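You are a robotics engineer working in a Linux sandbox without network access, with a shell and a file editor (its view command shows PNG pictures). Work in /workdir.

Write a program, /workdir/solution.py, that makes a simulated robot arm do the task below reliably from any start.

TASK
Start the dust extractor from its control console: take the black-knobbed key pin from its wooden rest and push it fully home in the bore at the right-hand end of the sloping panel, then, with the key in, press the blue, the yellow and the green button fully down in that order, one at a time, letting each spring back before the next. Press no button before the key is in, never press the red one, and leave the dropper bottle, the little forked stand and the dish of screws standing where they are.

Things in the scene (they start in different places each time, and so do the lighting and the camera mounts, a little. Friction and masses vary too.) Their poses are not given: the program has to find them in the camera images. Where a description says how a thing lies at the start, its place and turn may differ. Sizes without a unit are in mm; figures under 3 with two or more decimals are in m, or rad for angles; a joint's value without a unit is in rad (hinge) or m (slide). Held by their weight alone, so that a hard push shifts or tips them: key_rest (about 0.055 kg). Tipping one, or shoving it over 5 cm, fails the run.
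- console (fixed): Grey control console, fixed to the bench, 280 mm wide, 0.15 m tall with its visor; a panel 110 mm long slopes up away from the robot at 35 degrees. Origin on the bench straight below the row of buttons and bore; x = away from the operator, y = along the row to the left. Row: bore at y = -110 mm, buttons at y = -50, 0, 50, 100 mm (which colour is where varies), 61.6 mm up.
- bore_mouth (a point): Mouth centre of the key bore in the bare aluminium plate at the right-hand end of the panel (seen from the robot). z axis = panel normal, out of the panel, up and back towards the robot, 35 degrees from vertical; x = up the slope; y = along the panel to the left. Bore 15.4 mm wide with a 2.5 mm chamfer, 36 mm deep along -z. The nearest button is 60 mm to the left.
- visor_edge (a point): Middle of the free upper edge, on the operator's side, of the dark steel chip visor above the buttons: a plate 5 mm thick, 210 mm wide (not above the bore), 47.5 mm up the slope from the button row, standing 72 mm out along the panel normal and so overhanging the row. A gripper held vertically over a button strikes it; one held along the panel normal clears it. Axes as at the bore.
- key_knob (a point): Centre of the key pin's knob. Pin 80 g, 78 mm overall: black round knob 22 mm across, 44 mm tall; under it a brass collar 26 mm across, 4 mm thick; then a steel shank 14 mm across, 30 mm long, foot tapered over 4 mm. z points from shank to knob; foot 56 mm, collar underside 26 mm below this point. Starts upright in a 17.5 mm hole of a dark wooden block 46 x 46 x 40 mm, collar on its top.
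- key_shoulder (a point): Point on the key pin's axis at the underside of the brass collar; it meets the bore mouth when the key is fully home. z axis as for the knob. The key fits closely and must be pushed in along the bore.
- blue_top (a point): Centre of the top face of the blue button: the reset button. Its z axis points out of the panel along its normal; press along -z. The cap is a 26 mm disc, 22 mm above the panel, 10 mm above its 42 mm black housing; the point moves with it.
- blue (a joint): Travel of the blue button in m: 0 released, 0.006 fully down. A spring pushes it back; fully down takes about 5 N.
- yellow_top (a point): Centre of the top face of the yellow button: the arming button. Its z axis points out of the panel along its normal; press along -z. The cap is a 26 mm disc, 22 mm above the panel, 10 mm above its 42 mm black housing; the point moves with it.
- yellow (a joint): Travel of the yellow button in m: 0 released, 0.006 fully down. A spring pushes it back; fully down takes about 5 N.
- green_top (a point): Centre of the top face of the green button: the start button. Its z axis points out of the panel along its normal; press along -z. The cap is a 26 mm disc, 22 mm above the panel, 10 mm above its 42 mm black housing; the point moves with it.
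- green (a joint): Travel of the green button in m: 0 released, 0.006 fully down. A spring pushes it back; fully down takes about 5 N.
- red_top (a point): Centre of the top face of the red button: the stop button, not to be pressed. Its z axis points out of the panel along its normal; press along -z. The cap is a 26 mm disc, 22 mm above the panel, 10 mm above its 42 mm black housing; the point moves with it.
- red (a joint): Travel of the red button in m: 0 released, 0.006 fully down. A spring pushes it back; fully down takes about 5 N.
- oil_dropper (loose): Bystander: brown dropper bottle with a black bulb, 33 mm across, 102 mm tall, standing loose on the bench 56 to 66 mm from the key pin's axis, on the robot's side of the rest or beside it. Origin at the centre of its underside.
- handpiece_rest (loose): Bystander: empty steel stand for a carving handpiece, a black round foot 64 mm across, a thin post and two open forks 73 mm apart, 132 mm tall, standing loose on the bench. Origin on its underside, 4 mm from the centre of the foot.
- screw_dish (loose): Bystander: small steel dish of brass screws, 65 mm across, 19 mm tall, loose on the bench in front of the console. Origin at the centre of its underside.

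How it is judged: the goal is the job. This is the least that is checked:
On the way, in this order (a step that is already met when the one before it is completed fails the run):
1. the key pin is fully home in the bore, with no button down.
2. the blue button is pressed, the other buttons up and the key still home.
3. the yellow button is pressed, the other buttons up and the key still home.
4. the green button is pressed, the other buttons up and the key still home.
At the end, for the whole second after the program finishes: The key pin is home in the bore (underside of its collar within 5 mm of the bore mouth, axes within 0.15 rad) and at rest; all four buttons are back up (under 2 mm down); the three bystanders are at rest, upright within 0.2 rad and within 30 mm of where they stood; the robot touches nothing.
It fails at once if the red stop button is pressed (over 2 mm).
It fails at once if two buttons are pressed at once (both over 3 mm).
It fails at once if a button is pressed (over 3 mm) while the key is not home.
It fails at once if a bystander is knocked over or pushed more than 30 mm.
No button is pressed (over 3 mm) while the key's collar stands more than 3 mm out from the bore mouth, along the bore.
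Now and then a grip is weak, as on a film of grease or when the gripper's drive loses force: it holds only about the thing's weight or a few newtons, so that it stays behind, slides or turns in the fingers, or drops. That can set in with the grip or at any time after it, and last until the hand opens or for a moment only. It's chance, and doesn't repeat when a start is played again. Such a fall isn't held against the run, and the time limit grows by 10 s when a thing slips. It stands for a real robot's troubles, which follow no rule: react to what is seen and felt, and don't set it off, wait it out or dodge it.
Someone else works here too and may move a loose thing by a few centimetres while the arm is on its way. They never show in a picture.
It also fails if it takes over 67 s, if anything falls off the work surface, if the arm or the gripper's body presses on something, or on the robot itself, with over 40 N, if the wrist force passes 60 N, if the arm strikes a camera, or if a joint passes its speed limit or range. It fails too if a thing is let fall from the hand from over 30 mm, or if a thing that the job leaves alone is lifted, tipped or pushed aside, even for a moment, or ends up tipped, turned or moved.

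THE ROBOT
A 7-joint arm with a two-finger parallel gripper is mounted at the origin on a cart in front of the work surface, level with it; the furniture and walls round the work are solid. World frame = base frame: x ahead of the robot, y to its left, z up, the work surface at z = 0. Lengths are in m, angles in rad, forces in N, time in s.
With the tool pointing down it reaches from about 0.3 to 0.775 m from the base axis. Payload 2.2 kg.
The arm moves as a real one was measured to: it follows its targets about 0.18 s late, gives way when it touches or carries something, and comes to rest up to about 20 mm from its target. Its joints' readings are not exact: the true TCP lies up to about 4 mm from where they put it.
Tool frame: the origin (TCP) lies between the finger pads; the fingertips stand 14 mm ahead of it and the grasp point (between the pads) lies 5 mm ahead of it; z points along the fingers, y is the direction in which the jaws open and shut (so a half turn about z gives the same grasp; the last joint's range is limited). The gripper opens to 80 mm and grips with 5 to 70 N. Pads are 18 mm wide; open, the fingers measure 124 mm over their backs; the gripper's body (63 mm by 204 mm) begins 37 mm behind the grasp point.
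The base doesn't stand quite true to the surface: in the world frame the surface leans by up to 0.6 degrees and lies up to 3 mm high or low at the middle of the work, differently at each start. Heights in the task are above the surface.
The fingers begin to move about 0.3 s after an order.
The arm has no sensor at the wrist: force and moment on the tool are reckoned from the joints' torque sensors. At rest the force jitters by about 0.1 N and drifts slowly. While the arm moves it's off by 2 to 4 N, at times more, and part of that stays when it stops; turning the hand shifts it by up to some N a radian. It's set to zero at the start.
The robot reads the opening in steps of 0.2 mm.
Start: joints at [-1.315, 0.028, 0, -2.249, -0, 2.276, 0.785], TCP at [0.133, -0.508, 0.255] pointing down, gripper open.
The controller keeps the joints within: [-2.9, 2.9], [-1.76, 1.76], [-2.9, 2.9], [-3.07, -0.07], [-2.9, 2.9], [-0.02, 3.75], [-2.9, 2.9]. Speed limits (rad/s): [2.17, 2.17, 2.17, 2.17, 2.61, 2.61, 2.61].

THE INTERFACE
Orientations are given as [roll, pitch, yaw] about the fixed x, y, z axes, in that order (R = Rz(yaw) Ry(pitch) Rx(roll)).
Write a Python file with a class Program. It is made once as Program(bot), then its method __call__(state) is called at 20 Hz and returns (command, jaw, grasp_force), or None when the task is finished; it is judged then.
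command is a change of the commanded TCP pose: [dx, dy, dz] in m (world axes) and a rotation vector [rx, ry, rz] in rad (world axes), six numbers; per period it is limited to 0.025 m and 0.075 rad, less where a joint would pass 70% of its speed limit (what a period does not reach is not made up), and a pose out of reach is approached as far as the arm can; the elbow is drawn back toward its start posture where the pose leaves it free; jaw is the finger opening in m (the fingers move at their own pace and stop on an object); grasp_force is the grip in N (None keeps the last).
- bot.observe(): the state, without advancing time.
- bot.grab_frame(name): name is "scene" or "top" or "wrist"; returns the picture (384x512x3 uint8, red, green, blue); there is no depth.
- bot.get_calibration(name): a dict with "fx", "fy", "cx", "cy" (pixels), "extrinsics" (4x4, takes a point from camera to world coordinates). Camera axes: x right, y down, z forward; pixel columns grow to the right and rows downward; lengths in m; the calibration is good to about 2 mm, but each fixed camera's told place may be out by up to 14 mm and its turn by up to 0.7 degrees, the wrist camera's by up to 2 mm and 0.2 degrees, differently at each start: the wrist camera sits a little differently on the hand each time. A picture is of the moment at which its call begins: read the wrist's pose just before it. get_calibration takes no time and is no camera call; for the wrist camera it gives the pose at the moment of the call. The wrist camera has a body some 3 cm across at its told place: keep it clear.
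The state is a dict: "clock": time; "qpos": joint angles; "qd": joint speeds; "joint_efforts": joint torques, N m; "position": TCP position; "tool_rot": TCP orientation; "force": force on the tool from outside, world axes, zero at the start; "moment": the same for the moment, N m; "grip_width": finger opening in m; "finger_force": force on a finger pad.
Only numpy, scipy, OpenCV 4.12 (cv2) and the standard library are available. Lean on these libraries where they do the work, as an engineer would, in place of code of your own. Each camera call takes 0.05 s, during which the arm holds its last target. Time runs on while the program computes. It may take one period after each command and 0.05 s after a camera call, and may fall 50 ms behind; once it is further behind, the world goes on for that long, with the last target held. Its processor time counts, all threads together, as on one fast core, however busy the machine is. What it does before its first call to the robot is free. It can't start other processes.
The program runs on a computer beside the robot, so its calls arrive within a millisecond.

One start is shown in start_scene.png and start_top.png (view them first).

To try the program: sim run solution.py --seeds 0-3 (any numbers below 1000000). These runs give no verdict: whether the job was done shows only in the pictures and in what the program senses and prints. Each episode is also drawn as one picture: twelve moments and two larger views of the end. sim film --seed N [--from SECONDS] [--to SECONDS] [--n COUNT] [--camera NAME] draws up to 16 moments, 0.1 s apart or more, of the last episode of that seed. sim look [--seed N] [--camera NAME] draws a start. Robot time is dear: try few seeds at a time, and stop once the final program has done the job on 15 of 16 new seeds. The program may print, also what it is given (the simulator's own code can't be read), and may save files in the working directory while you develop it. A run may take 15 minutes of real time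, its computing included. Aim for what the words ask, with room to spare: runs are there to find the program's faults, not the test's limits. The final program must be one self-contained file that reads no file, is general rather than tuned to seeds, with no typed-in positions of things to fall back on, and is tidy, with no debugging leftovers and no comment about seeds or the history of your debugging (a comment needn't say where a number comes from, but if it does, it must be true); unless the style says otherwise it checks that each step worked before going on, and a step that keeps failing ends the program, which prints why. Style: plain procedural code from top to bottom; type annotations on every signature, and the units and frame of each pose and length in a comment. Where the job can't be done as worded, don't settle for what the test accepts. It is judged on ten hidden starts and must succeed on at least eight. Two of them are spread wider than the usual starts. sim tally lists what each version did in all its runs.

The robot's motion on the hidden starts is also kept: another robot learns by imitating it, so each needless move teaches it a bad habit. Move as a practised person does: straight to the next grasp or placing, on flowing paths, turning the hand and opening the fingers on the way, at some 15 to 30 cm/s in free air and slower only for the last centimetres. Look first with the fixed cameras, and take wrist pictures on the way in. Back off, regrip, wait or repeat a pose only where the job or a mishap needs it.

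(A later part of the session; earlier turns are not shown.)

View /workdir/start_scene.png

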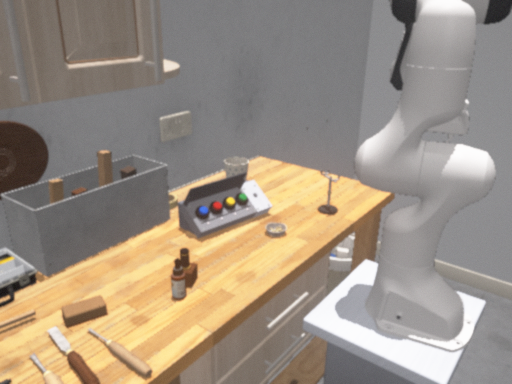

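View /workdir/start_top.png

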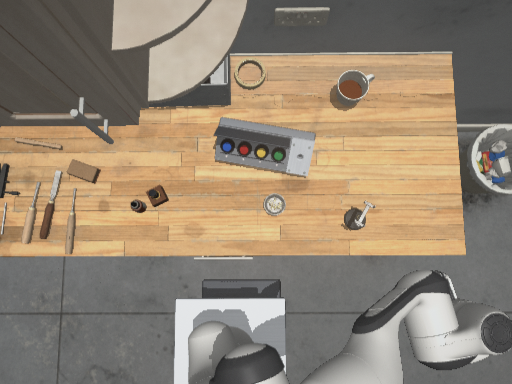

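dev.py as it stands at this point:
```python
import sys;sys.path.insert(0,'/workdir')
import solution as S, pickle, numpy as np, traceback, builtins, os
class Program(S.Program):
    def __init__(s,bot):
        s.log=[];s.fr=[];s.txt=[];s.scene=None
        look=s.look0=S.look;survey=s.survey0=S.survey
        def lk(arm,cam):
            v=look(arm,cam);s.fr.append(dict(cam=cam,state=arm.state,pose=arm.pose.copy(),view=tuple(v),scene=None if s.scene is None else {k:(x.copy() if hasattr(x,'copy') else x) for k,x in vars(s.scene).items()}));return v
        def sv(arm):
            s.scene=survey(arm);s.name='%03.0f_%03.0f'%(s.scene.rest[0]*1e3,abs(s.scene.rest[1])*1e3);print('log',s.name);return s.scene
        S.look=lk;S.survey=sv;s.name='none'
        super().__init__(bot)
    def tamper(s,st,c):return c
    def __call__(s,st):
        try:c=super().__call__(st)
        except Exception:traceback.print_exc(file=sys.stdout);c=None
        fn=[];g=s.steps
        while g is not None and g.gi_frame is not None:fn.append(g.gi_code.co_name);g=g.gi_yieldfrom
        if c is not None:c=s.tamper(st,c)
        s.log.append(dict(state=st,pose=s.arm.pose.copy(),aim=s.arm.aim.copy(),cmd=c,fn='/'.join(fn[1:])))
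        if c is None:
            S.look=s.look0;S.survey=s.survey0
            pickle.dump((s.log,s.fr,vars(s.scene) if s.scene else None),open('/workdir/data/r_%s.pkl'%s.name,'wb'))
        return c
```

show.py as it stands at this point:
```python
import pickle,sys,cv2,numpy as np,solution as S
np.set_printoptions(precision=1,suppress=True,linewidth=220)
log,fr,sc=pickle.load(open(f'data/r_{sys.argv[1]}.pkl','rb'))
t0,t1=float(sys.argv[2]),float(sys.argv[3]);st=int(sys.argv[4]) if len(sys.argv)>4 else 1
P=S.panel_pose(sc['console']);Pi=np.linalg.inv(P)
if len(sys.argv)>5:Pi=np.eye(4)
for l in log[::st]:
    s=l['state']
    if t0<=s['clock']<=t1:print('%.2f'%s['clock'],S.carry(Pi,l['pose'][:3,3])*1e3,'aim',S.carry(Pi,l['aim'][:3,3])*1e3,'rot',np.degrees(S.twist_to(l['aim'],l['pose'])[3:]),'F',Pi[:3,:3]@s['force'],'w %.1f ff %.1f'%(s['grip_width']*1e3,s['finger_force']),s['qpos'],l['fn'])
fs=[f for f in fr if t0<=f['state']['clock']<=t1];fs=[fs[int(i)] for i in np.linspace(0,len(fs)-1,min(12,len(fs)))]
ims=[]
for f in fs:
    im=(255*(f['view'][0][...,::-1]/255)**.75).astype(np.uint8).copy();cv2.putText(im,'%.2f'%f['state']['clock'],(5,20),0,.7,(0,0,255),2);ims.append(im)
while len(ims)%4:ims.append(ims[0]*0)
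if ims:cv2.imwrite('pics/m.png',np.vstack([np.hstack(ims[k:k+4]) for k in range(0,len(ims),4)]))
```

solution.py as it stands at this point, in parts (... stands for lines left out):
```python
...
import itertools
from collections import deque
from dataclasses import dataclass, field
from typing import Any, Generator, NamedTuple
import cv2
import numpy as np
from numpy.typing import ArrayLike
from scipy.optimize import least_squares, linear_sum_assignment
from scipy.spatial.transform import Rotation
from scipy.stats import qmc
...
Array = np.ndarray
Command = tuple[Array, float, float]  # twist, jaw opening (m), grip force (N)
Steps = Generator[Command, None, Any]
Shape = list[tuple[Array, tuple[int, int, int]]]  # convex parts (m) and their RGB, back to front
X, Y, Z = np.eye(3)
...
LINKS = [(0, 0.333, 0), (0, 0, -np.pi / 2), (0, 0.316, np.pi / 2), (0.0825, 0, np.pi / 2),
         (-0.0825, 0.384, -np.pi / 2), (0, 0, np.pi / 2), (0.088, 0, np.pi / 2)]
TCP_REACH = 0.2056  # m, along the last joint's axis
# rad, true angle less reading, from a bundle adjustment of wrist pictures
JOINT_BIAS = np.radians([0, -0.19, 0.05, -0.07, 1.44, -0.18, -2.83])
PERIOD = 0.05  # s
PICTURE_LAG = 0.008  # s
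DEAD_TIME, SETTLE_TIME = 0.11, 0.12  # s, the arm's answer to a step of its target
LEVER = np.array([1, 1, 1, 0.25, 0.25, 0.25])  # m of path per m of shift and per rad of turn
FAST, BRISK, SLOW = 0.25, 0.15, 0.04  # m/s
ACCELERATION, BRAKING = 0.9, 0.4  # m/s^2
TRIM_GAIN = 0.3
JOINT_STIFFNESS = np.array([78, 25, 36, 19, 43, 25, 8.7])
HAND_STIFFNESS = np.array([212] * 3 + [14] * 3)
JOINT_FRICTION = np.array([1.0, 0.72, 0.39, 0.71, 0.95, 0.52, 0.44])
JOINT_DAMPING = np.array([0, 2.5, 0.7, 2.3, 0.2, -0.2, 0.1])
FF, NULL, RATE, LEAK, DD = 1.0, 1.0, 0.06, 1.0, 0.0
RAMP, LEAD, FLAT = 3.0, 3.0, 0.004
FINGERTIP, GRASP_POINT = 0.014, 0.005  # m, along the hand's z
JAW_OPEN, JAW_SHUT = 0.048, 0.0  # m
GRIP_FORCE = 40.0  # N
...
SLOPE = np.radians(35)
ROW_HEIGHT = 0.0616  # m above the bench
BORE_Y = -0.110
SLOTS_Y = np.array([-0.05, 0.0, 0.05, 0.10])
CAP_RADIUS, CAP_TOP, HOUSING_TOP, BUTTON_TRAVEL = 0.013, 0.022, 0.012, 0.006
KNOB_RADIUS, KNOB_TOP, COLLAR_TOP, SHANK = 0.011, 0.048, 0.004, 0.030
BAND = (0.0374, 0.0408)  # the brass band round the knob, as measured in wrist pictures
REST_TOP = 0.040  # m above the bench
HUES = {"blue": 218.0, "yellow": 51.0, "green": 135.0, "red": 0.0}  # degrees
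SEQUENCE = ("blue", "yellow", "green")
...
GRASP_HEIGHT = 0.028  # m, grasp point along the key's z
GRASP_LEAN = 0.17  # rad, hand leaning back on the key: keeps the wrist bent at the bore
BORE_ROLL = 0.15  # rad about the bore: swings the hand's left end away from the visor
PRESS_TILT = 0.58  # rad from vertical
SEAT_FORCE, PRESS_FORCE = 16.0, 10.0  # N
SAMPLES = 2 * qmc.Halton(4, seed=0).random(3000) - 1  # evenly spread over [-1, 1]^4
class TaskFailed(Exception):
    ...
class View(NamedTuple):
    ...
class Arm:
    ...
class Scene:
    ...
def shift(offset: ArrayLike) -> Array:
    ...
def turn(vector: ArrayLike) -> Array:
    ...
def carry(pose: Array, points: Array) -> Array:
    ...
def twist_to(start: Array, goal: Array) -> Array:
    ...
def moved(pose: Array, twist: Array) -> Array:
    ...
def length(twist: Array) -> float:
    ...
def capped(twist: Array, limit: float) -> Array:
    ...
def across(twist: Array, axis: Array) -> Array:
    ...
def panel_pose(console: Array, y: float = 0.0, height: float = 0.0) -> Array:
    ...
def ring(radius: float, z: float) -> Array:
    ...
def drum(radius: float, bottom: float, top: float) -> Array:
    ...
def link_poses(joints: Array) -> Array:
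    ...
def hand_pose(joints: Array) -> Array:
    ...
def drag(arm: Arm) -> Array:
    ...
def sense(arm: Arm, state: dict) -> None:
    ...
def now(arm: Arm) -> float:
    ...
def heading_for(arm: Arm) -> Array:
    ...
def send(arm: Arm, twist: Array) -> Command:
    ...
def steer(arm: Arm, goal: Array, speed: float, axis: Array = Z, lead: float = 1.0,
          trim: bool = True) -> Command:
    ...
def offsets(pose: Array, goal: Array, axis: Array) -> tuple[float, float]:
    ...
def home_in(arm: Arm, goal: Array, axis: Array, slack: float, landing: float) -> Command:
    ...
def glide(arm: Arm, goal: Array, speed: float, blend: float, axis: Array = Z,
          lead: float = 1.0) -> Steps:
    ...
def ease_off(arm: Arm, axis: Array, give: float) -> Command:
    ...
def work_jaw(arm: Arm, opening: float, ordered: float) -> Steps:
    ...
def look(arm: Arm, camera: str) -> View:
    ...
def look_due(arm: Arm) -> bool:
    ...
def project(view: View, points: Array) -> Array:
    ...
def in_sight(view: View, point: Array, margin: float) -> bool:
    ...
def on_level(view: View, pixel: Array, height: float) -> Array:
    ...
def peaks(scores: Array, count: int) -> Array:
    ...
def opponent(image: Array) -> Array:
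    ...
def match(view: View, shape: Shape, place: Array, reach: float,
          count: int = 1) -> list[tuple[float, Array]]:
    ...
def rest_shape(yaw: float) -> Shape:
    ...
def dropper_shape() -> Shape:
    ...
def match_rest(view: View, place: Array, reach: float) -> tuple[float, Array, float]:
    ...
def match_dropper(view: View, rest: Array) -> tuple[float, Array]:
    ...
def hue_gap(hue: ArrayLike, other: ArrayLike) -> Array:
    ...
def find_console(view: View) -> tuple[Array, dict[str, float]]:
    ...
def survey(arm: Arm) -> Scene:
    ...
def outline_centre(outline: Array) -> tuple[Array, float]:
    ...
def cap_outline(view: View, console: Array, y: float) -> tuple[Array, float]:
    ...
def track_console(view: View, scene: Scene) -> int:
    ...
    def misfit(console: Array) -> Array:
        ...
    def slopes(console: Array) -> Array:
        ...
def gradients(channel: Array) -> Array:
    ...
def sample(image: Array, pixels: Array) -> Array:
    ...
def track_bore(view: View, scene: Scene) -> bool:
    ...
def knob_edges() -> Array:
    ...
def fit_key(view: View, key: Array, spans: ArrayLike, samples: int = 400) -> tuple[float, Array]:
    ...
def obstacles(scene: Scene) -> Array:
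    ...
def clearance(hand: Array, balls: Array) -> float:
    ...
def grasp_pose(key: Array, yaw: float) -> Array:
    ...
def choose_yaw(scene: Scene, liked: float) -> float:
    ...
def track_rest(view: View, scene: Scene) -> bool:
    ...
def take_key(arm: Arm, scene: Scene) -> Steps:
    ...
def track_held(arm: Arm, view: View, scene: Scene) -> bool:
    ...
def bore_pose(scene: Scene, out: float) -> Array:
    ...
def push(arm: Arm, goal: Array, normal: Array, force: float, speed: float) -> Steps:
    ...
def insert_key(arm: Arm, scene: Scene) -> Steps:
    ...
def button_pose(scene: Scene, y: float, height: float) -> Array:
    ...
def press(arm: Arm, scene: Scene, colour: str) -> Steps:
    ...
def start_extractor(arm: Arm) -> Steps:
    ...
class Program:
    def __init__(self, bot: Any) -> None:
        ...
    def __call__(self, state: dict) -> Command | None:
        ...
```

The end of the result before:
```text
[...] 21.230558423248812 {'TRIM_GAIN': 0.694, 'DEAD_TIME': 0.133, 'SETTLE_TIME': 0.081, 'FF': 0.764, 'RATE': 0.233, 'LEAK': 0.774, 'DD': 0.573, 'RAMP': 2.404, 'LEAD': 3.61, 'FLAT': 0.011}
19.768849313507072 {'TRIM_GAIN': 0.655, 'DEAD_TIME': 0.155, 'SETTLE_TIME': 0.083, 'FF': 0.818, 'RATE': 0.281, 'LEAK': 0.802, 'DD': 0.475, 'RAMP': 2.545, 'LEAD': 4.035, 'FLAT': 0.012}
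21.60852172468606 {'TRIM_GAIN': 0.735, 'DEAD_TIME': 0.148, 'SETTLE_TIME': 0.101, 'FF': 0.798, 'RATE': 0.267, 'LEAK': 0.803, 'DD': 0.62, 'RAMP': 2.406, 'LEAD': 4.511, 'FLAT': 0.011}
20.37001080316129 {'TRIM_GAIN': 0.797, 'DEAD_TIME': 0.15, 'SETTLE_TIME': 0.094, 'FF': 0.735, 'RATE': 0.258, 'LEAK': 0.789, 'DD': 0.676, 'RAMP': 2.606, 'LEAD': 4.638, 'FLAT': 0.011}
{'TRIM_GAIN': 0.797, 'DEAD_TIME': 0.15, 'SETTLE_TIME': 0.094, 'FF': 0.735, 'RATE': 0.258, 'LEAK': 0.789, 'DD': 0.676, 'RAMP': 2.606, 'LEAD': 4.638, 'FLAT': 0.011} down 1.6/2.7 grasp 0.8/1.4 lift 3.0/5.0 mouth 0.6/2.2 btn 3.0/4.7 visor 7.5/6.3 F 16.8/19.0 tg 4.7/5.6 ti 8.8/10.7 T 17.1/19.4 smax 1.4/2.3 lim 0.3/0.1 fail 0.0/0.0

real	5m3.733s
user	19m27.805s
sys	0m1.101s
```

```bash
cd /workdir; sed -i 's/^TRIM_GAIN = 0.3/TRIM_GAIN = 0.6/; s/^DEAD_TIME, SETTLE_TIME = 0.11, 0.12/DEAD_TIME, SETTLE_TIME = 0.145, 0.095/; s/^FF, NULL, RATE, LEAK, DD = .*/FF, NULL, RATE, LEAK, DD = 0.8, 1.0, 0.22, 0.85, 0.6/; s/^RAMP, LEAD, FLAT = .*/RAMP, LEAD, FLAT = 2.6, 4.0, 0.011/' solution.py; sed -i '1,/^import cv2/s/^import cv2/import cv2/' solution.py; sed -i 's/^import solution as S, pickle, numpy as np, traceback, builtins, os/&\nnp.set_printoptions(suppress=True)/' dev.py; python3 mock.py ""; sim run dev.py --seeds 2,11,5,8
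```

```text
{} down 1.8/2.9 grasp 0.8/1.6 lift 2.7/3.3 mouth 0.7/2.4 btn 3.3/4.6 visor 7.6/6.7 F 17.0/19.1 tg 4.7/5.5 ti 8.9/10.7 T 17.2/19.3 smax 1.3/1.7 lim 0.3/0.1 fail 0.0/0.0
seed 2: ran (16.11 s, 0.21 s of it while the program computed)
  peaks (forces smoothed over 0.04 s; joint_speed as a share of its limit): {'wrist_N': 17.9, 'joint_speed': 0.44}
  printed:
    log 485_300
    rest 0.62 0.67 [ 473.4 -302.9   -0. ] [ 474.7 -301.7   37. ]
    rest 0.67 0.64 [ 473.6 -304.2   -0. ] [ 474.4 -302.    37. ]
    rest 0.66 0.59 [ 474.3 -304.6   -0. ] [ 474.  -302.4   37. ]
    rest 0.68 0.61 [ 474.3 -304.6   -0. ] [ 473.5 -302.7   37. ]
    rest 0.72 0.72 [ 473.9 -303.    -0. ] [ 473.1 -302.8   37. ]
    rest 0.74 0.77 [ 474.  -302.4   -0. ] [ 473.2 -302.3   37. ]
    grasped 4.0583 -0.19623681181693256 0.021110999999999998 [ 3.3  0.  36. ]
    held 4.16 0.74 [ 2.7  1.3 36.7] 10.8
    held 4.41 0.75 [ 2.8  1.3 36.3] 10.6
    held 4.66 0.78 [ 2.6  1.4 36.8] 11.0
    held 4.91 0.74 [ 2.6  1.3 36.9] 11.1
    caps 0 [ 564.7 -105.4    0.  -196.2]
    held 5.16 0.73 [ 2.7  1.4 36.7] 11.0
    caps 0 [ 564.7 -105.4    0.  -196.2]
    held 5.41 0.77 [ 2.5  1.4 37.1] 11.2
    caps 0 [ 564.7 -105.4    0.  -196.2] 0.07 0.0594
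    bore 0.15 [  -5.1 -108.5    0. ]
    held 5.66 0.77 [ 3.   1.3 36.4] 11.2
    caps 3 [ 549.4 -109.2    0.4 -204.4] 0.083 0.0358
    bore 0.42 [   0.9 -112.1    0. ]
    held 5.91 0.79 [ 3.   1.3 36.4] 11.2
    caps 3 [ 550.1 -109.     0.8 -207.5] 0.072 0.019
    bore 0.47 [   0.  -112.1    0. ]
    held 6.16 0.79 [ 3.   1.3 36.4] 11.2
    caps 2 [ 550.1 -108.8    0.2 -207. ] 0.055 0.0058
    bore 0.49 [  -0.3 -112.4    0. ]
    held 6.41 0.8 [ 3.1  1.2 36.2] 11.0
    caps 2 [ 549.9 -108.8   -0.1 -205.6] 0.028 0.0034
    bore 0.49 [   0.  -112.4    0. ]
    seated 8.0583 16.77454589665813 [-1.6 -1.3 -2.4] [-0.4  0.2  1.3]
    home 0.6314840296288251 [-1.8 -2.2  3.2]
    caps 2 [ 550.1 -109.2   -0.3 -205.2]
    caps 3 [ 549.8 -109.3   -0.2 -204.7]
    caps 4 [ 549.8 -108.7   -0.  -204.4]
    blue 10.8583 18.271612251264628 [ 0.1 -1.2 -6.8] [-0.1 -0.  -0.4]
    yellow 12.5083 18.02367016895463 [-0.4 -4.4 -6.5] [-0.2 -0.1 -0.3]
    green 14.1583 16.31678856005394 [-0.7 -3.  -6.1] [-0.1 -0.1 -0.3]
seed 11: ran (18.87 s, 0.17 s of it while the program computed)
  peaks (forces smoothed over 0.04 s; joint_speed as a share of its limit): {'wrist_N': 17.27, 'joint_speed': 0.58}
  printed:
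    log 399_170
    rest 0.72 0.48 [414.1 167.5  -0. ] [413.5 172.4  37. ]
    rest 0.75 0.49 [414.5 168.4  -0. ] [414.  172.1  37. ]
    rest 0.74 0.51 [414.9 169.2  -0. ] [414.2 172.5  37. ]
    rest 0.76 0.49 [414.1 169.6  -0. ] [414.1 171.7  37. ]
    rest 0.76 0.46 [414.3 170.4  -0. ] [413.7 170.5  37. ]
    rest 0.71 0.75 [415.  170.2  -0. ] [414.2 171.   37. ]
    grasped 5.3167 -0.2232114194974175 0.021110999999999998 [ 4.2  0.  35.7]
    held 5.42 0.76 [ 2.8  1.7 38.6] 10.9
    held 5.67 0.77 [ 2.7  1.8 38.8] 11.1
    held 5.92 0.78 [ 2.9  1.7 38.6] 11.0
    held 6.17 0.81 [ 2.9  1.7 38.5] 10.9
    caps 0 [ 570.  -110.5    0.  -223.2]
    held 6.42 0.81 [ 2.9  1.8 38.7] 11.1
    caps 0 [ 570.  -110.5    0.  -223.2]
    held 6.67 0.82 [ 2.6  1.8 38.9] 10.9
    caps 0 [ 570.  -110.5    0.  -223.2]
    held 6.92 0.8 [ 2.7  1.8 38.8] 11.1
    caps 0 [ 570.  -110.5    0.  -223.2]
    held 7.17 0.78 [ 2.4  1.9 39. ] 10.9
    caps 0 [ 570.  -110.5    0.  -223.2]
    held 7.42 0.81 [ 2.6  1.8 38.9] 11.1
    caps 0 [ 570.  -110.5    0.  -223.2]
    held 7.67 0.84 [ 2.4  1.8 39. ] 10.9
    caps 4 [ 585.9 -110.6   -2.7 -234.5] 0.111 0.0894
    bore 0.31 [   0.  -112.7    0. ]
    held 7.92 0.88 [ 2.7  1.7 38.6] 10.9
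    caps 3 [ 585.8 -110.3   -2.9 -234.1] 0.109 0.0473
    bore 0.33 [   0.3 -113.     0. ]
    held 8.17 0.88 [ 2.7  1.7 38.7] 11.0
    caps 3 [ 585.7 -110.2   -2.8 -233.7] 0.094 0.019
    bore 0.41 [   0.3 -112.7    0. ]
    held 8.42 0.87 [ 2.6  1.6 38.5] 10.6
    caps 3 [ 585.9 -110.3   -3.1 -234.3] 0.07 0.0068
    bore 0.44 [   0.3 -112.7    0. ]
    held 8.67 0.86 [ 2.5  1.7 38.8] 10.7
    caps 2 [ 585.9 -110.3   -3.1 -235.5] 0.034 0.0043
    bore 0.46 [   0. -113.    0.]
    seated 10.3667 16.652206511438074 [-1.3 -0.9 -0.4] [-0.3  0.1  0.9]
    home 0.5073751721037653 [-0.3 -1.9  6.9]
    caps 2 [ 585.9 -109.7   -3.4 -237. ]
    caps 3 [ 585.8 -109.9   -2.5 -236.9]
    caps 4 [ 585.7 -110.    -2.4 -235.7]
    caps 4 [ 585.8 -109.9   -2.2 -234.1]
    blue 13.3667 13.008865706459224 [ 1.4 -1.9 -5.9] [ 0.  -0.1 -0.2]
    yellow 15.2667 15.303087897512675 [-1.1  1.6 -5.6] [ 0.2  0.4 -0.2]
    green 16.9167 17.45025396380101 [-1.  -4.6 -5.8] [-0.2  0.4 -0.1]
seed 5: ran (10.02 s, 0.17 s of it while the program computed)
  peaks (forces smoothed over 0.04 s; joint_speed as a share of its limit): {'wrist_N': 12.76, 'joint_speed': 0.61}
  printed:
    log 430_132
    rest 0.51 0.2 [427.5 117.2  -0. ] [429.9 121.8  42.5]
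    rest 0.66 0.75 [429.6 131.3  -0. ] [429.  133.8  37. ]
    rest 0.66 0.8 [429.3 130.5  -0. ] [428.6 133.   37. ]
    rest 0.7 0.74 [429.  132.4  -0. ] [428.2 132.5  37. ]
    rest 0.62 0.72 [428.  131.8  -0. ] [427.6 131.8  37. ]
    rest 0.64 0.83 [429.7 133.1  -0. ] [427.6 132.4  38.2]
    grasped 5.1667 -0.12135200057076441 0.021110999999999998 [ 4.1  0.  35.8]
    held 5.27 0.73 [ 5.   1.3 33.4] 9.0
    held 5.52 0.73 [ 5.1  1.2 33. ] 8.8
    held 5.77 0.72 [ 5.   1.1 32.8] 8.6
    held 6.02 0.71 [ 5.2  1.1 32.8] 8.8
    caps 0 [ 540.5   -9.6    0.  -121.4]
    held 6.27 0.7 [ 5.1  1.1 32.8] 8.8
    caps 0 [ 540.5   -9.6    0.  -121.4]
    held 6.52 0.68 [ 5.   1.2 33. ] 8.8
    caps 0 [ 540.5   -9.6    0.  -121.4]
    held 6.77 0.7 [ 5.   1.2 32.9] 8.6
    caps 4 [ 543.3   -7.6   -0.3 -109.9]
    held 7.02 0.73 [ 4.6  1.4 34. ] 9.3
    caps 4 [ 543.3   -7.8    0.8 -109.8] 0.1 0.075
    bore 0.64 [   0.  -111.5    0. ]
    held 7.27 0.72 [ 4.8  1.4 33.9] 9.5
    caps 3 [ 543.3   -8.9    1.2 -113.5] 0.097 0.037
    bore 0.63 [   0.  -111.8    0. ]
    held 7.52 0.73 [ 4.6  1.5 34.4] 9.7
    caps 3 [ 543.6   -9.     2.6 -113.8] 0.083 0.0164
    bore 0.64 [   0.3 -111.8    0. ]
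    held 7.77 0.73 [ 4.3  1.5 35.1] 10.1
    caps 2 [ 543.2   -9.3    1.9 -111.1] 0.055 0.0082
    bore 0.64 [   0.3 -111.8    0. ]
    held 8.02 0.73 [ 4.2  1.6 35.4] 10.1
    caps 2 [ 543.8   -8.8    1.5 -109.8] 0.027 0.0079
    bore 0.65 [   0.  -111.8    0. ]
    seated 8.7167 19.54334434707438 [ 0.3  1.4 26.3] [ 0.1 -0.1  0.2]
    Stopped: stuck.
seed 8: ran (18.81 s, 0.16 s of it while the program computed)
  peaks (forces smoothed over 0.04 s; joint_speed as a share of its limit): {'wrist_N': 23.96, 'joint_speed': 0.65}
  printed:
    log 483_126
    rest 0.8 0.74 [480.8 133.2  -0. ] [480.9 136.7  37. ]
    rest 0.81 0.73 [481.2 131.8  -0. ] [480.3 136.1  37. ]
    rest 0.73 0.72 [480.  133.5  -0. ] [479.7 135.2  37. ]
    rest 0.64 0.64 [480.4 132.4  -0. ] [479.1 134.3  37. ]
    rest 0.72 0.73 [480.3 134.   -0. ] [478.6 134.6  37. ]
    grasped 5.2083 -0.4231342226373095 0.021110999999999998 [ 5.4  0.  34.2]
    held 5.31 0.73 [ 5.5  0.3 31.9] 10.3
    held 5.56 0.73 [ 5.5  0.3 31.9] 10.2
    held 5.81 0.73 [ 5.3  0.3 32.1] 10.2
    held 6.06 0.7 [ 5.3  0.4 32.1] 10.2
    caps 0 [569.6 -75.3   0.  145.3]
    held 6.31 0.69 [ 5.2  0.3 31.8] 9.6
    caps 0 [569.6 -75.3   0.  145.3]
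    held 6.56 0.7 [ 5.4  0.3 31.9] 10.1
    caps 0 [569.6 -75.3   0.  145.3]
    held 6.81 0.74 [ 5.1  0.3 32.3] 10.1
    caps 0 [569.6 -75.3   0.  145.3]
    held 7.06 0.74 [ 5.1  0.4 32.4] 10.2
    caps 4 [568.3 -67.2   1.1 142.2]
    held 7.31 0.73 [ 5.1  0.3 32.2] 10.1
    caps 4 [568.3 -67.2   1.  141.5]
    held 7.56 0.71 [ 5.2  0.3 32.3] 10.4
    caps 4 [568.3 -67.5   1.2 139.6] 0.093 0.0674
    bore 0.62 [   0.6 -112.4    0. ]
    held 7.81 0.71 [ 5.6  0.2 31.9] 10.4
    caps 3 [568.5 -68.    1.4 139.3] 0.086 0.0446
    bore 0.62 [   0.3 -112.4    0. ]
    held 8.06 0.72 [ 5.5  0.3 32.1] 10.6
    caps 3 [568.5 -68.2   1.4 138.7] 0.077 0.0309
    bore 0.62 [   0.3 -112.4    0. ]
    held 8.31 0.76 [ 5.6  0.3 32. ] 10.6
    caps 3 [568.3 -68.    1.6 138.9] 0.072 0.0172
    bore 0.62 [   0.3 -112.4    0. ]
    held 8.56 0.78 [ 5.3  0.3 32.3] 10.4
    caps 2 [567.9 -67.8   1.1 140.4] 0.053 0.0058
    bore 0.63 [   0.3 -112.7    0. ]
    held 8.81 0.79 [ 5.5  0.2 32. ] 10.3
    caps 2 [568.1 -67.8   0.9 141.9] 0.021 0.0039
    bore 0.59 [   0.3 -112.7    0. ]
    seated 10.2583 17.04805793586789 [-1.5 -1.4 -1.3] [-0.3 -0.2  1.2]
    home 0.6592725616029367 [-1.6 -2.   3.7]
    caps 2 [568.2 -68.3   0.4 142. ]
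    caps 3 [568.  -68.6   1.  143.5]
    caps 4 [567.8 -68.3   0.9 144.4]
    caps 4 [567.7 -68.3   1.1 145.4]
    blue 13.3083 22.147379963280507 [ 0.1  0.7 -7.6] [-0.2 -0.1 -0. ]
    yellow 14.9583 12.743201475165769 [-0.4  2.6 -7.3] [-0.2 -0.1  0.1]
    green 16.8583 15.992274041138241 [-0.9 -1.  -7.4] [-0.1 -0.  -0.2]
seed 2 drawn, picture: /workdir/pics/film_24_2.png
seed 5 drawn, picture: /workdir/pics/film_24_5.png
seed 8 drawn, picture: /workdir/pics/film_24_8.png
seed 11 drawn, picture: /workdir/pics/film_24_11.png
4 run
```

```bash
cd /workdir; sed -i "s/sc\['console'\]);Pi/sc['console'])@S.shift(sc['bore']);Pi/" show.py; python3 show.py 430_132 7.5 9; cp pics/m.png pics/m2.png;  python3 show.py 483_126 8.8 12 2
```

View /workdir/pics/m.png

View /workdir/pics/film_24_5.png

```text
7.57 [ -5.4   7.8 132.6] aim [ 1.3  1.6 96.3] rot [ 0.7  1.9 -2.5] F [-4.6 -3.7  0.6] w 21.1 ff 40.0 [-0.2  0.  -0.  -2.8  0.1  3.2  0.6] insert_key
7.62 [ -5.6   6.6 127.1] aim [ 1.3  1.7 92. ] rot [ 0.3  1.7 -1.8] F [-5.6 -4.4  0.7] w 21.1 ff 40.0 [-0.2  0.   0.  -2.8  0.1  3.2  0.5] insert_key
7.67 [ -4.7   6.5 121.2] aim [ 1.3  1.7 88.6] rot [ 0.2  1.5 -1.6] F [-5.5 -4.6  0.8] w 21.1 ff 40.0 [-0.2  0.1  0.  -2.7  0.1  3.2  0.5] insert_key
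7.72 [ -0.9   8.9 108.7] aim [ 1.5  1.1 82.7] rot [ 0.3  0.5 -1.7] F [-5.5 -5.2  1.3] w 21.1 ff 40.0 [-0.2  0.1  0.  -2.7  0.1  3.2  0.5] insert_key
7.82 [  0.6  10.  102.8] aim [ 1.5  1.2 80.5] rot [ 0.3  0.3 -1.5] F [-5.5 -3.3  0. ] w 21.1 ff 40.0 [-0.3  0.1  0.1 -2.7  0.1  3.3  0.5] insert_key
7.87 [ 1.2 10.  97.6] aim [ 1.4  1.4 78.7] rot [ 0.5  0.4 -1.4] F [-5.4 -3.8 -0. ] w 21.1 ff 40.0 [-0.3  0.1  0.1 -2.7  0.1  3.3  0.5] insert_key
7.92 [ 0.9  9.  92.9] aim [ 1.5  1.3 77.2] rot [ 0.5  0.5 -1.4] F [-5.2 -3.8  1.2] w 21.1 ff 40.0 [-0.3  0.2  0.1 -2.7  0.1  3.3  0.5] insert_key
7.97 [ 0.9  4.8 85.3] aim [ 1.7  1.8 73.9] rot [ 0.4  0.4 -1.1] F [-4.8 -2.7  0.4] w 21.1 ff 40.0 [-0.3  0.2  0.1 -2.7  0.1  3.3  0.5] insert_key
8.07 [ 0.8  2.5 82.5] aim [ 1.7  1.9 72.4] rot [ 0.3  0.3 -1. ] F [-4.1 -2.9  0.5] w 21.1 ff 40.0 [-0.3  0.2  0.1 -2.6  0.1  3.3  0.5] insert_key
8.12 [ 0.5  0.5 80.4] aim [ 1.7  1.9 70.9] rot [ 0.2  0.3 -0.9] F [-5.  -2.3  1.3] w 21.1 ff 40.0 [-0.4  0.2  0.1 -2.6  0.1  3.3  0.5] insert_key
8.17 [ 0.5 -0.9 78.6] aim [ 1.8  2.  69.4] rot [ 0.1  0.2 -0.7] F [-4.7 -2.7  1.9] w 21.1 ff 40.0 [-0.4  0.2  0.1 -2.6  0.1  3.3  0.5] insert_key
8.22 [ 0.7 -1.2 77. ] aim [ 1.8  2.1 67.9] rot [ 0.   0.2 -0.6] F [-4.9 -3.3  1.6] w 21.1 ff 40.0 [-0.4  0.2  0.1 -2.6  0.1  3.3  0.5] insert_key
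8.27 [ 1.1 -0.8 75.6] aim [ 1.8  2.1 66.4] rot [-0.   0.1 -0.4] F [-4.9 -2.9  1.6] w 21.1 ff 40.0 [-0.4  0.2  0.1 -2.6  0.1  3.3  0.5] insert_key
8.32 [ 1.5 -0.3 74.3] aim [ 1.8  2.1 64.9] rot [-0.   0.1 -0.3] F [-4.5 -3.1  1.5] w 21.1 ff 40.0 [-0.4  0.2  0.1 -2.6  0.1  3.3  0.5] insert_key
8.37 [ 1.8  0.1 73. ] aim [ 1.8  2.1 63.4] rot [-0.   0.  -0.2] F [-4.1 -3.5  1.5] w 21.1 ff 40.0 [-0.4  0.2  0.1 -2.6  0.1  3.3  0.5] insert_key
8.42 [ 2.   0.4 71.7] aim [ 1.8  2.1 61.9] rot [-0.  -0.  -0.1] F [-3.8 -3.5  1.2] w 21.1 ff 40.0 [-0.4  0.2  0.1 -2.6  0.1  3.3  0.5] insert_key
8.47 [ 2.1  0.7 70.3] aim [ 1.8  2.1 60.4] rot [-0. -0. -0.] F [-3.9 -3.1  1.2] w 21.1 ff 40.0 [-0.4  0.3  0.1 -2.6  0.1  3.3  0.5] insert_key
8.52 [ 2.2  1.2 68.8] aim [ 1.8  2.1 58.9] rot [ 0. -0.  0.] F [-3.4 -3.5  1.1] w 21.1 ff 40.0 [-0.4  0.3  0.1 -2.6  0.1  3.3  0.5] insert_key
8.57 [ 2.2  1.7 67.2] aim [ 1.8  2.1 57.4] rot [ 0.  -0.   0.1] F [-3.5 -3.3  0.9] w 21.1 ff 40.0 [-0.4  0.3  0.1 -2.6  0.1  3.3  0.5] insert_key
8.62 [ 2.2  2.4 65.4] aim [ 1.8  2.1 55.4] rot [ 0.1 -0.1  0.1] F [-3.6 -3.4  1.1] w 21.1 ff 40.0 [-0.4  0.3  0.1 -2.6  0.1  3.3  0.5] insert_key/push
8.67 [ 2.2  3.1 63.6] aim [ 1.8  2.1 53.4] rot [ 0.1 -0.1  0.2] F [-3.2 -3.3  1.4] w 21.1 ff 40.0 [-0.3  0.3  0.1 -2.6  0.1  3.3  0.5] insert_key/push
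8.72 [ 2.2  3.5 61.9] aim [ 1.8  2.1 53.4] rot [ 0.1 -0.1  0.2] F [-4.1 -3.7 20.7] w 21.1 ff 40.0 [-0.3  0.3  0.1 -2.6  0.1  3.3  0.5] 
8.86 [-0.3  3.5 74.5] aim [ 0.2  1.  68.5] rot [ 0.2  0.4 -0.9] F [ 7.3  3.5 -2.8] w 21.1 ff 40.0 [-0.6  0.4  0.4 -2.4  0.5  3.1 -0.3] insert_key
8.96 [-0.1  1.6 72.5] aim [ 0.2  1.  65.5] rot [ 0.3  0.3 -0.8] F [ 7.6  3.7 -2.9] w 21.1 ff 40.0 [-0.7  0.4  0.4 -2.3  0.5  3.1 -0.3] insert_key
9.06 [ 1.1  0.4 71.6] aim [ 0.2  1.  62.5] rot [ 0.3  0.1 -0.7] F [ 7.3  3.  -3.8] w 21.1 ff 40.0 [-0.7  0.4  0.4 -2.3  0.5  3.1 -0.3] insert_key
9.16 [ 2.   0.4 70.2] aim [ 0.2  1.  59.5] rot [ 0.3 -0.1 -0.6] F [ 7.4  2.4 -3.7] w 21.1 ff 40.0 [-0.7  0.4  0.4 -2.3  0.5  3.1 -0.3] insert_key
9.26 [ 2.1  1.3 67.7] aim [ 0.2  1.  56.5] rot [ 0.2 -0.1 -0.5] F [ 7.1  2.2 -3.3] w 21.1 ff 40.0 [-0.7  0.4  0.4 -2.3  0.5  3.1 -0.3] insert_key
9.36 [ 1.2  1.6 64.1] aim [ 0.2  1.  53.5] rot [ 0.1 -0.1 -0.1] F [ 7.5  2.5 -2.7] w 21.1 ff 40.0 [-0.7  0.4  0.4 -2.3  0.5  3.1 -0.3] insert_key
9.46 [ 0.1  1.4 59.9] aim [ 0.2  0.9 49.5] rot [-0.1 -0.   0.2] F [ 6.6  3.4 -2.3] w 21.1 ff 40.0 [-0.7  0.4  0.4 -2.3  0.5  3.1 -0.3] insert_key/push
9.56 [-0.7  1.  55.7] aim [ 0.2  0.9 45.5] rot [-0.1 -0.   0.5] F [ 5.   3.6 -3.1] w 21.1 ff 40.0 [-0.7  0.4  0.4 -2.3  0.5  3.1 -0.3] insert_key/push
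9.66 [-1.1  0.7 51.5] aim [ 0.2  0.9 41.5] rot [-0.3 -0.1  0.8] F [ 6.   3.9 -2.9] w 21.1 ff 40.0 [-0.7  0.5  0.4 -2.3  0.5  3.1 -0.3] insert_key/push
9.76 [-1.   0.3 47.4] aim [ 0.2  0.9 37.5] rot [-0.3 -0.1  1.1] F [ 6.4  3.  -3.1] w 21.1 ff 40.0 [-0.7  0.5  0.4 -2.3  0.5  3.1 -0.3] insert_key/push
9.86 [-1.1  0.1 43.4] aim [ 0.2  0.9 33.5] rot [-0.3 -0.1  1.2] F [ 6.7  3.  -2.3] w 21.1 ff 40.0 [-0.7  0.5  0.4 -2.3  0.5  3.1 -0.3] insert_key/push
9.96 [-1.2  0.  39.5] aim [ 0.2  0.9 29.5] rot [-0.3 -0.1  1.3] F [ 6.9  3.3 -2.8] w 21.1 ff 40.0 [-0.7  0.5  0.4 -2.3  0.5  3.2 -0.3] insert_key/push
10.06 [-1.2 -0.1 35.6] aim [ 0.2  0.9 25.5] rot [-0.2 -0.2  1.3] F [ 5.5  2.8 -2.1] w 21.1 ff 40.0 [-0.7  0.5  0.4 -2.3  0.5  3.2 -0.3] insert_key/push
10.16 [-1.3 -0.2 31.7] aim [ 0.2  0.9 21.5] rot [-0.2 -0.2  1.3] F [5. 3. 2.] w 21.1 ff 40.0 [-0.7  0.5  0.4 -2.3  0.4  3.2 -0.3] insert_key/push
10.26 [-1.3 -0.4 30.9] aim [-1.3 -0.4 30.9] rot [0. 0. 0.] F [ 1.7  7.2 14.2] w 21.1 ff 40.0 [-0.7  0.5  0.4 -2.3  0.4  3.2 -0.3] insert_key
10.36 [-1.3 -0.4 30.8] aim [-1.3 -0.4 30.9] rot [-0.   0.1 -0. ] F [ 1.6  7.5 17.4] w 21.1 ff 40.0 [-0.7  0.5  0.4 -2.3  0.4  3.2 -0.3] insert_key/work_jaw
10.46 [-1.2 -0.3 30.9] aim [-1.3 -0.4 30.9] rot [-0.1  0.1 -0. ] F [ 2.2  5.5 11.6] w 21.1 ff 40.0 [-0.7  0.5  0.4 -2.3  0.4  3.2 -0.3] insert_key/work_jaw
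10.56 [-1.2 -0.3 30.9] aim [-1.3 -0.4 30.9] rot [-0.1  0.1 -0. ] F [ 2.6  5.6 10.5] w 21.1 ff 40.0 [-0.7  0.5  0.4 -2.3  0.4  3.2 -0.3] insert_key/work_jaw
10.66 [-0.5 -0.1 30.8] aim [-1.3 -0.4 30.9] rot [-0.1  0.1  0. ] F [ 6.8  2.2 -0.7] w 27.5 ff 0.0 [-0.7  0.5  0.4 -2.3  0.4  3.2 -0.3] insert_key/work_jaw
10.76 [ 0.3  0.3 30.7] aim [-1.3 -0.4 30.9] rot [-0.2  0.   0. ] F [ 6.6  1.9 -1.3] w 36.5 ff 0.0 [-0.7  0.5  0.4 -2.3  0.4  3.2 -0.2] insert_key/work_jaw
10.86 [ 0.8  0.4 30.7] aim [-1.3 -0.4 37.7] rot [-0.2  0.   0. ] F [ 6.4  1.7 -1.7] w 39.5 ff 0.0 [-0.7  0.5  0.4 -2.3  0.4  3.2 -0.2] insert_key/glide
10.96 [ 1.1 -0.1 31. ] aim [-1.3 -0.4 51.9] rot [-0.2 -0.   0. ] F [ 6.6  2.  -2. ] w 40.0 ff 0.0 [-0.7  0.5  0.4 -2.3  0.4  3.2 -0.2] insert_key/glide
11.06 [ 1.8 -1.  34. ] aim [-1.3 -0.4 66. ] rot [ 0.1 -0.3 -0.1] F [ 6.6  2.2 -3.4] w 40.0 ff 0.0 [-0.7  0.5  0.4 -2.3  0.4  3.2 -0.2] insert_key/glide
11.16 [ 2.5 -3.8 49.3] aim [-1.2  7.4 78.7] rot [-0.1 -0.5 -0.2] F [ 6.1  3.3 -5.5] w 40.0 ff 0.0 [-0.7  0.5  0.4 -2.3  0.4  3.2 -0.2] press
11.31 [ 2.5 -5.  62.6] aim [-1.  21.  83.1] rot [-0.8  0.2  0.4] F [ 6.6  2.1 -4.5] w 40.0 ff 0.0 [-0.8  0.4  0.5 -2.3  0.4  3.1 -0.2] press
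11.41 [ 2.4  0.2 73.6] aim [-0.8 42.2 83.5] rot [-1.8  1.   1.5] F [ 6.6  0.4 -4.7] w 37.9 ff 0.0 [-0.8  0.4  0.5 -2.4  0.4  3.1 -0.2] press
11.51 [ 0.3 25.6 81.7] aim [-0.5 71.  82.3] rot [-2.   2.1  2.3] F [ 6.4 -0.8 -3.2] w 29.1 ff 0.0 [-0.8  0.4  0.5 -2.4  0.4  3.2 -0.2] press
11.66 [-1.  47.9 81.9] aim [-0.3 94.4 81.1] rot [-2.4  2.6  2.8] F [ 7.1 -0.5 -4.2] w 14.3 ff 0.0 [-0.8  0.4  0.6 -2.5  0.4  3.2 -0.2] press
11.76 [-2.3 78.4 82.2] aim [ -0.1 121.5  79.4] rot [-2.7  2.7  2.7] F [ 6.7  0.3 -2.3] w 4.3 ff 0.0 [-0.9  0.4  0.7 -2.5  0.4  3.3 -0.2] press
11.91 [-3.  95.2 82.9] aim [  0.1 137.7  77.9] rot [-2.8  2.7  2.5] F [ 6.3 -0.4 -2.7] w 0.5 ff 0.0 [-0.9  0.4  0.7 -2.5  0.4  3.3 -0.1] press
```

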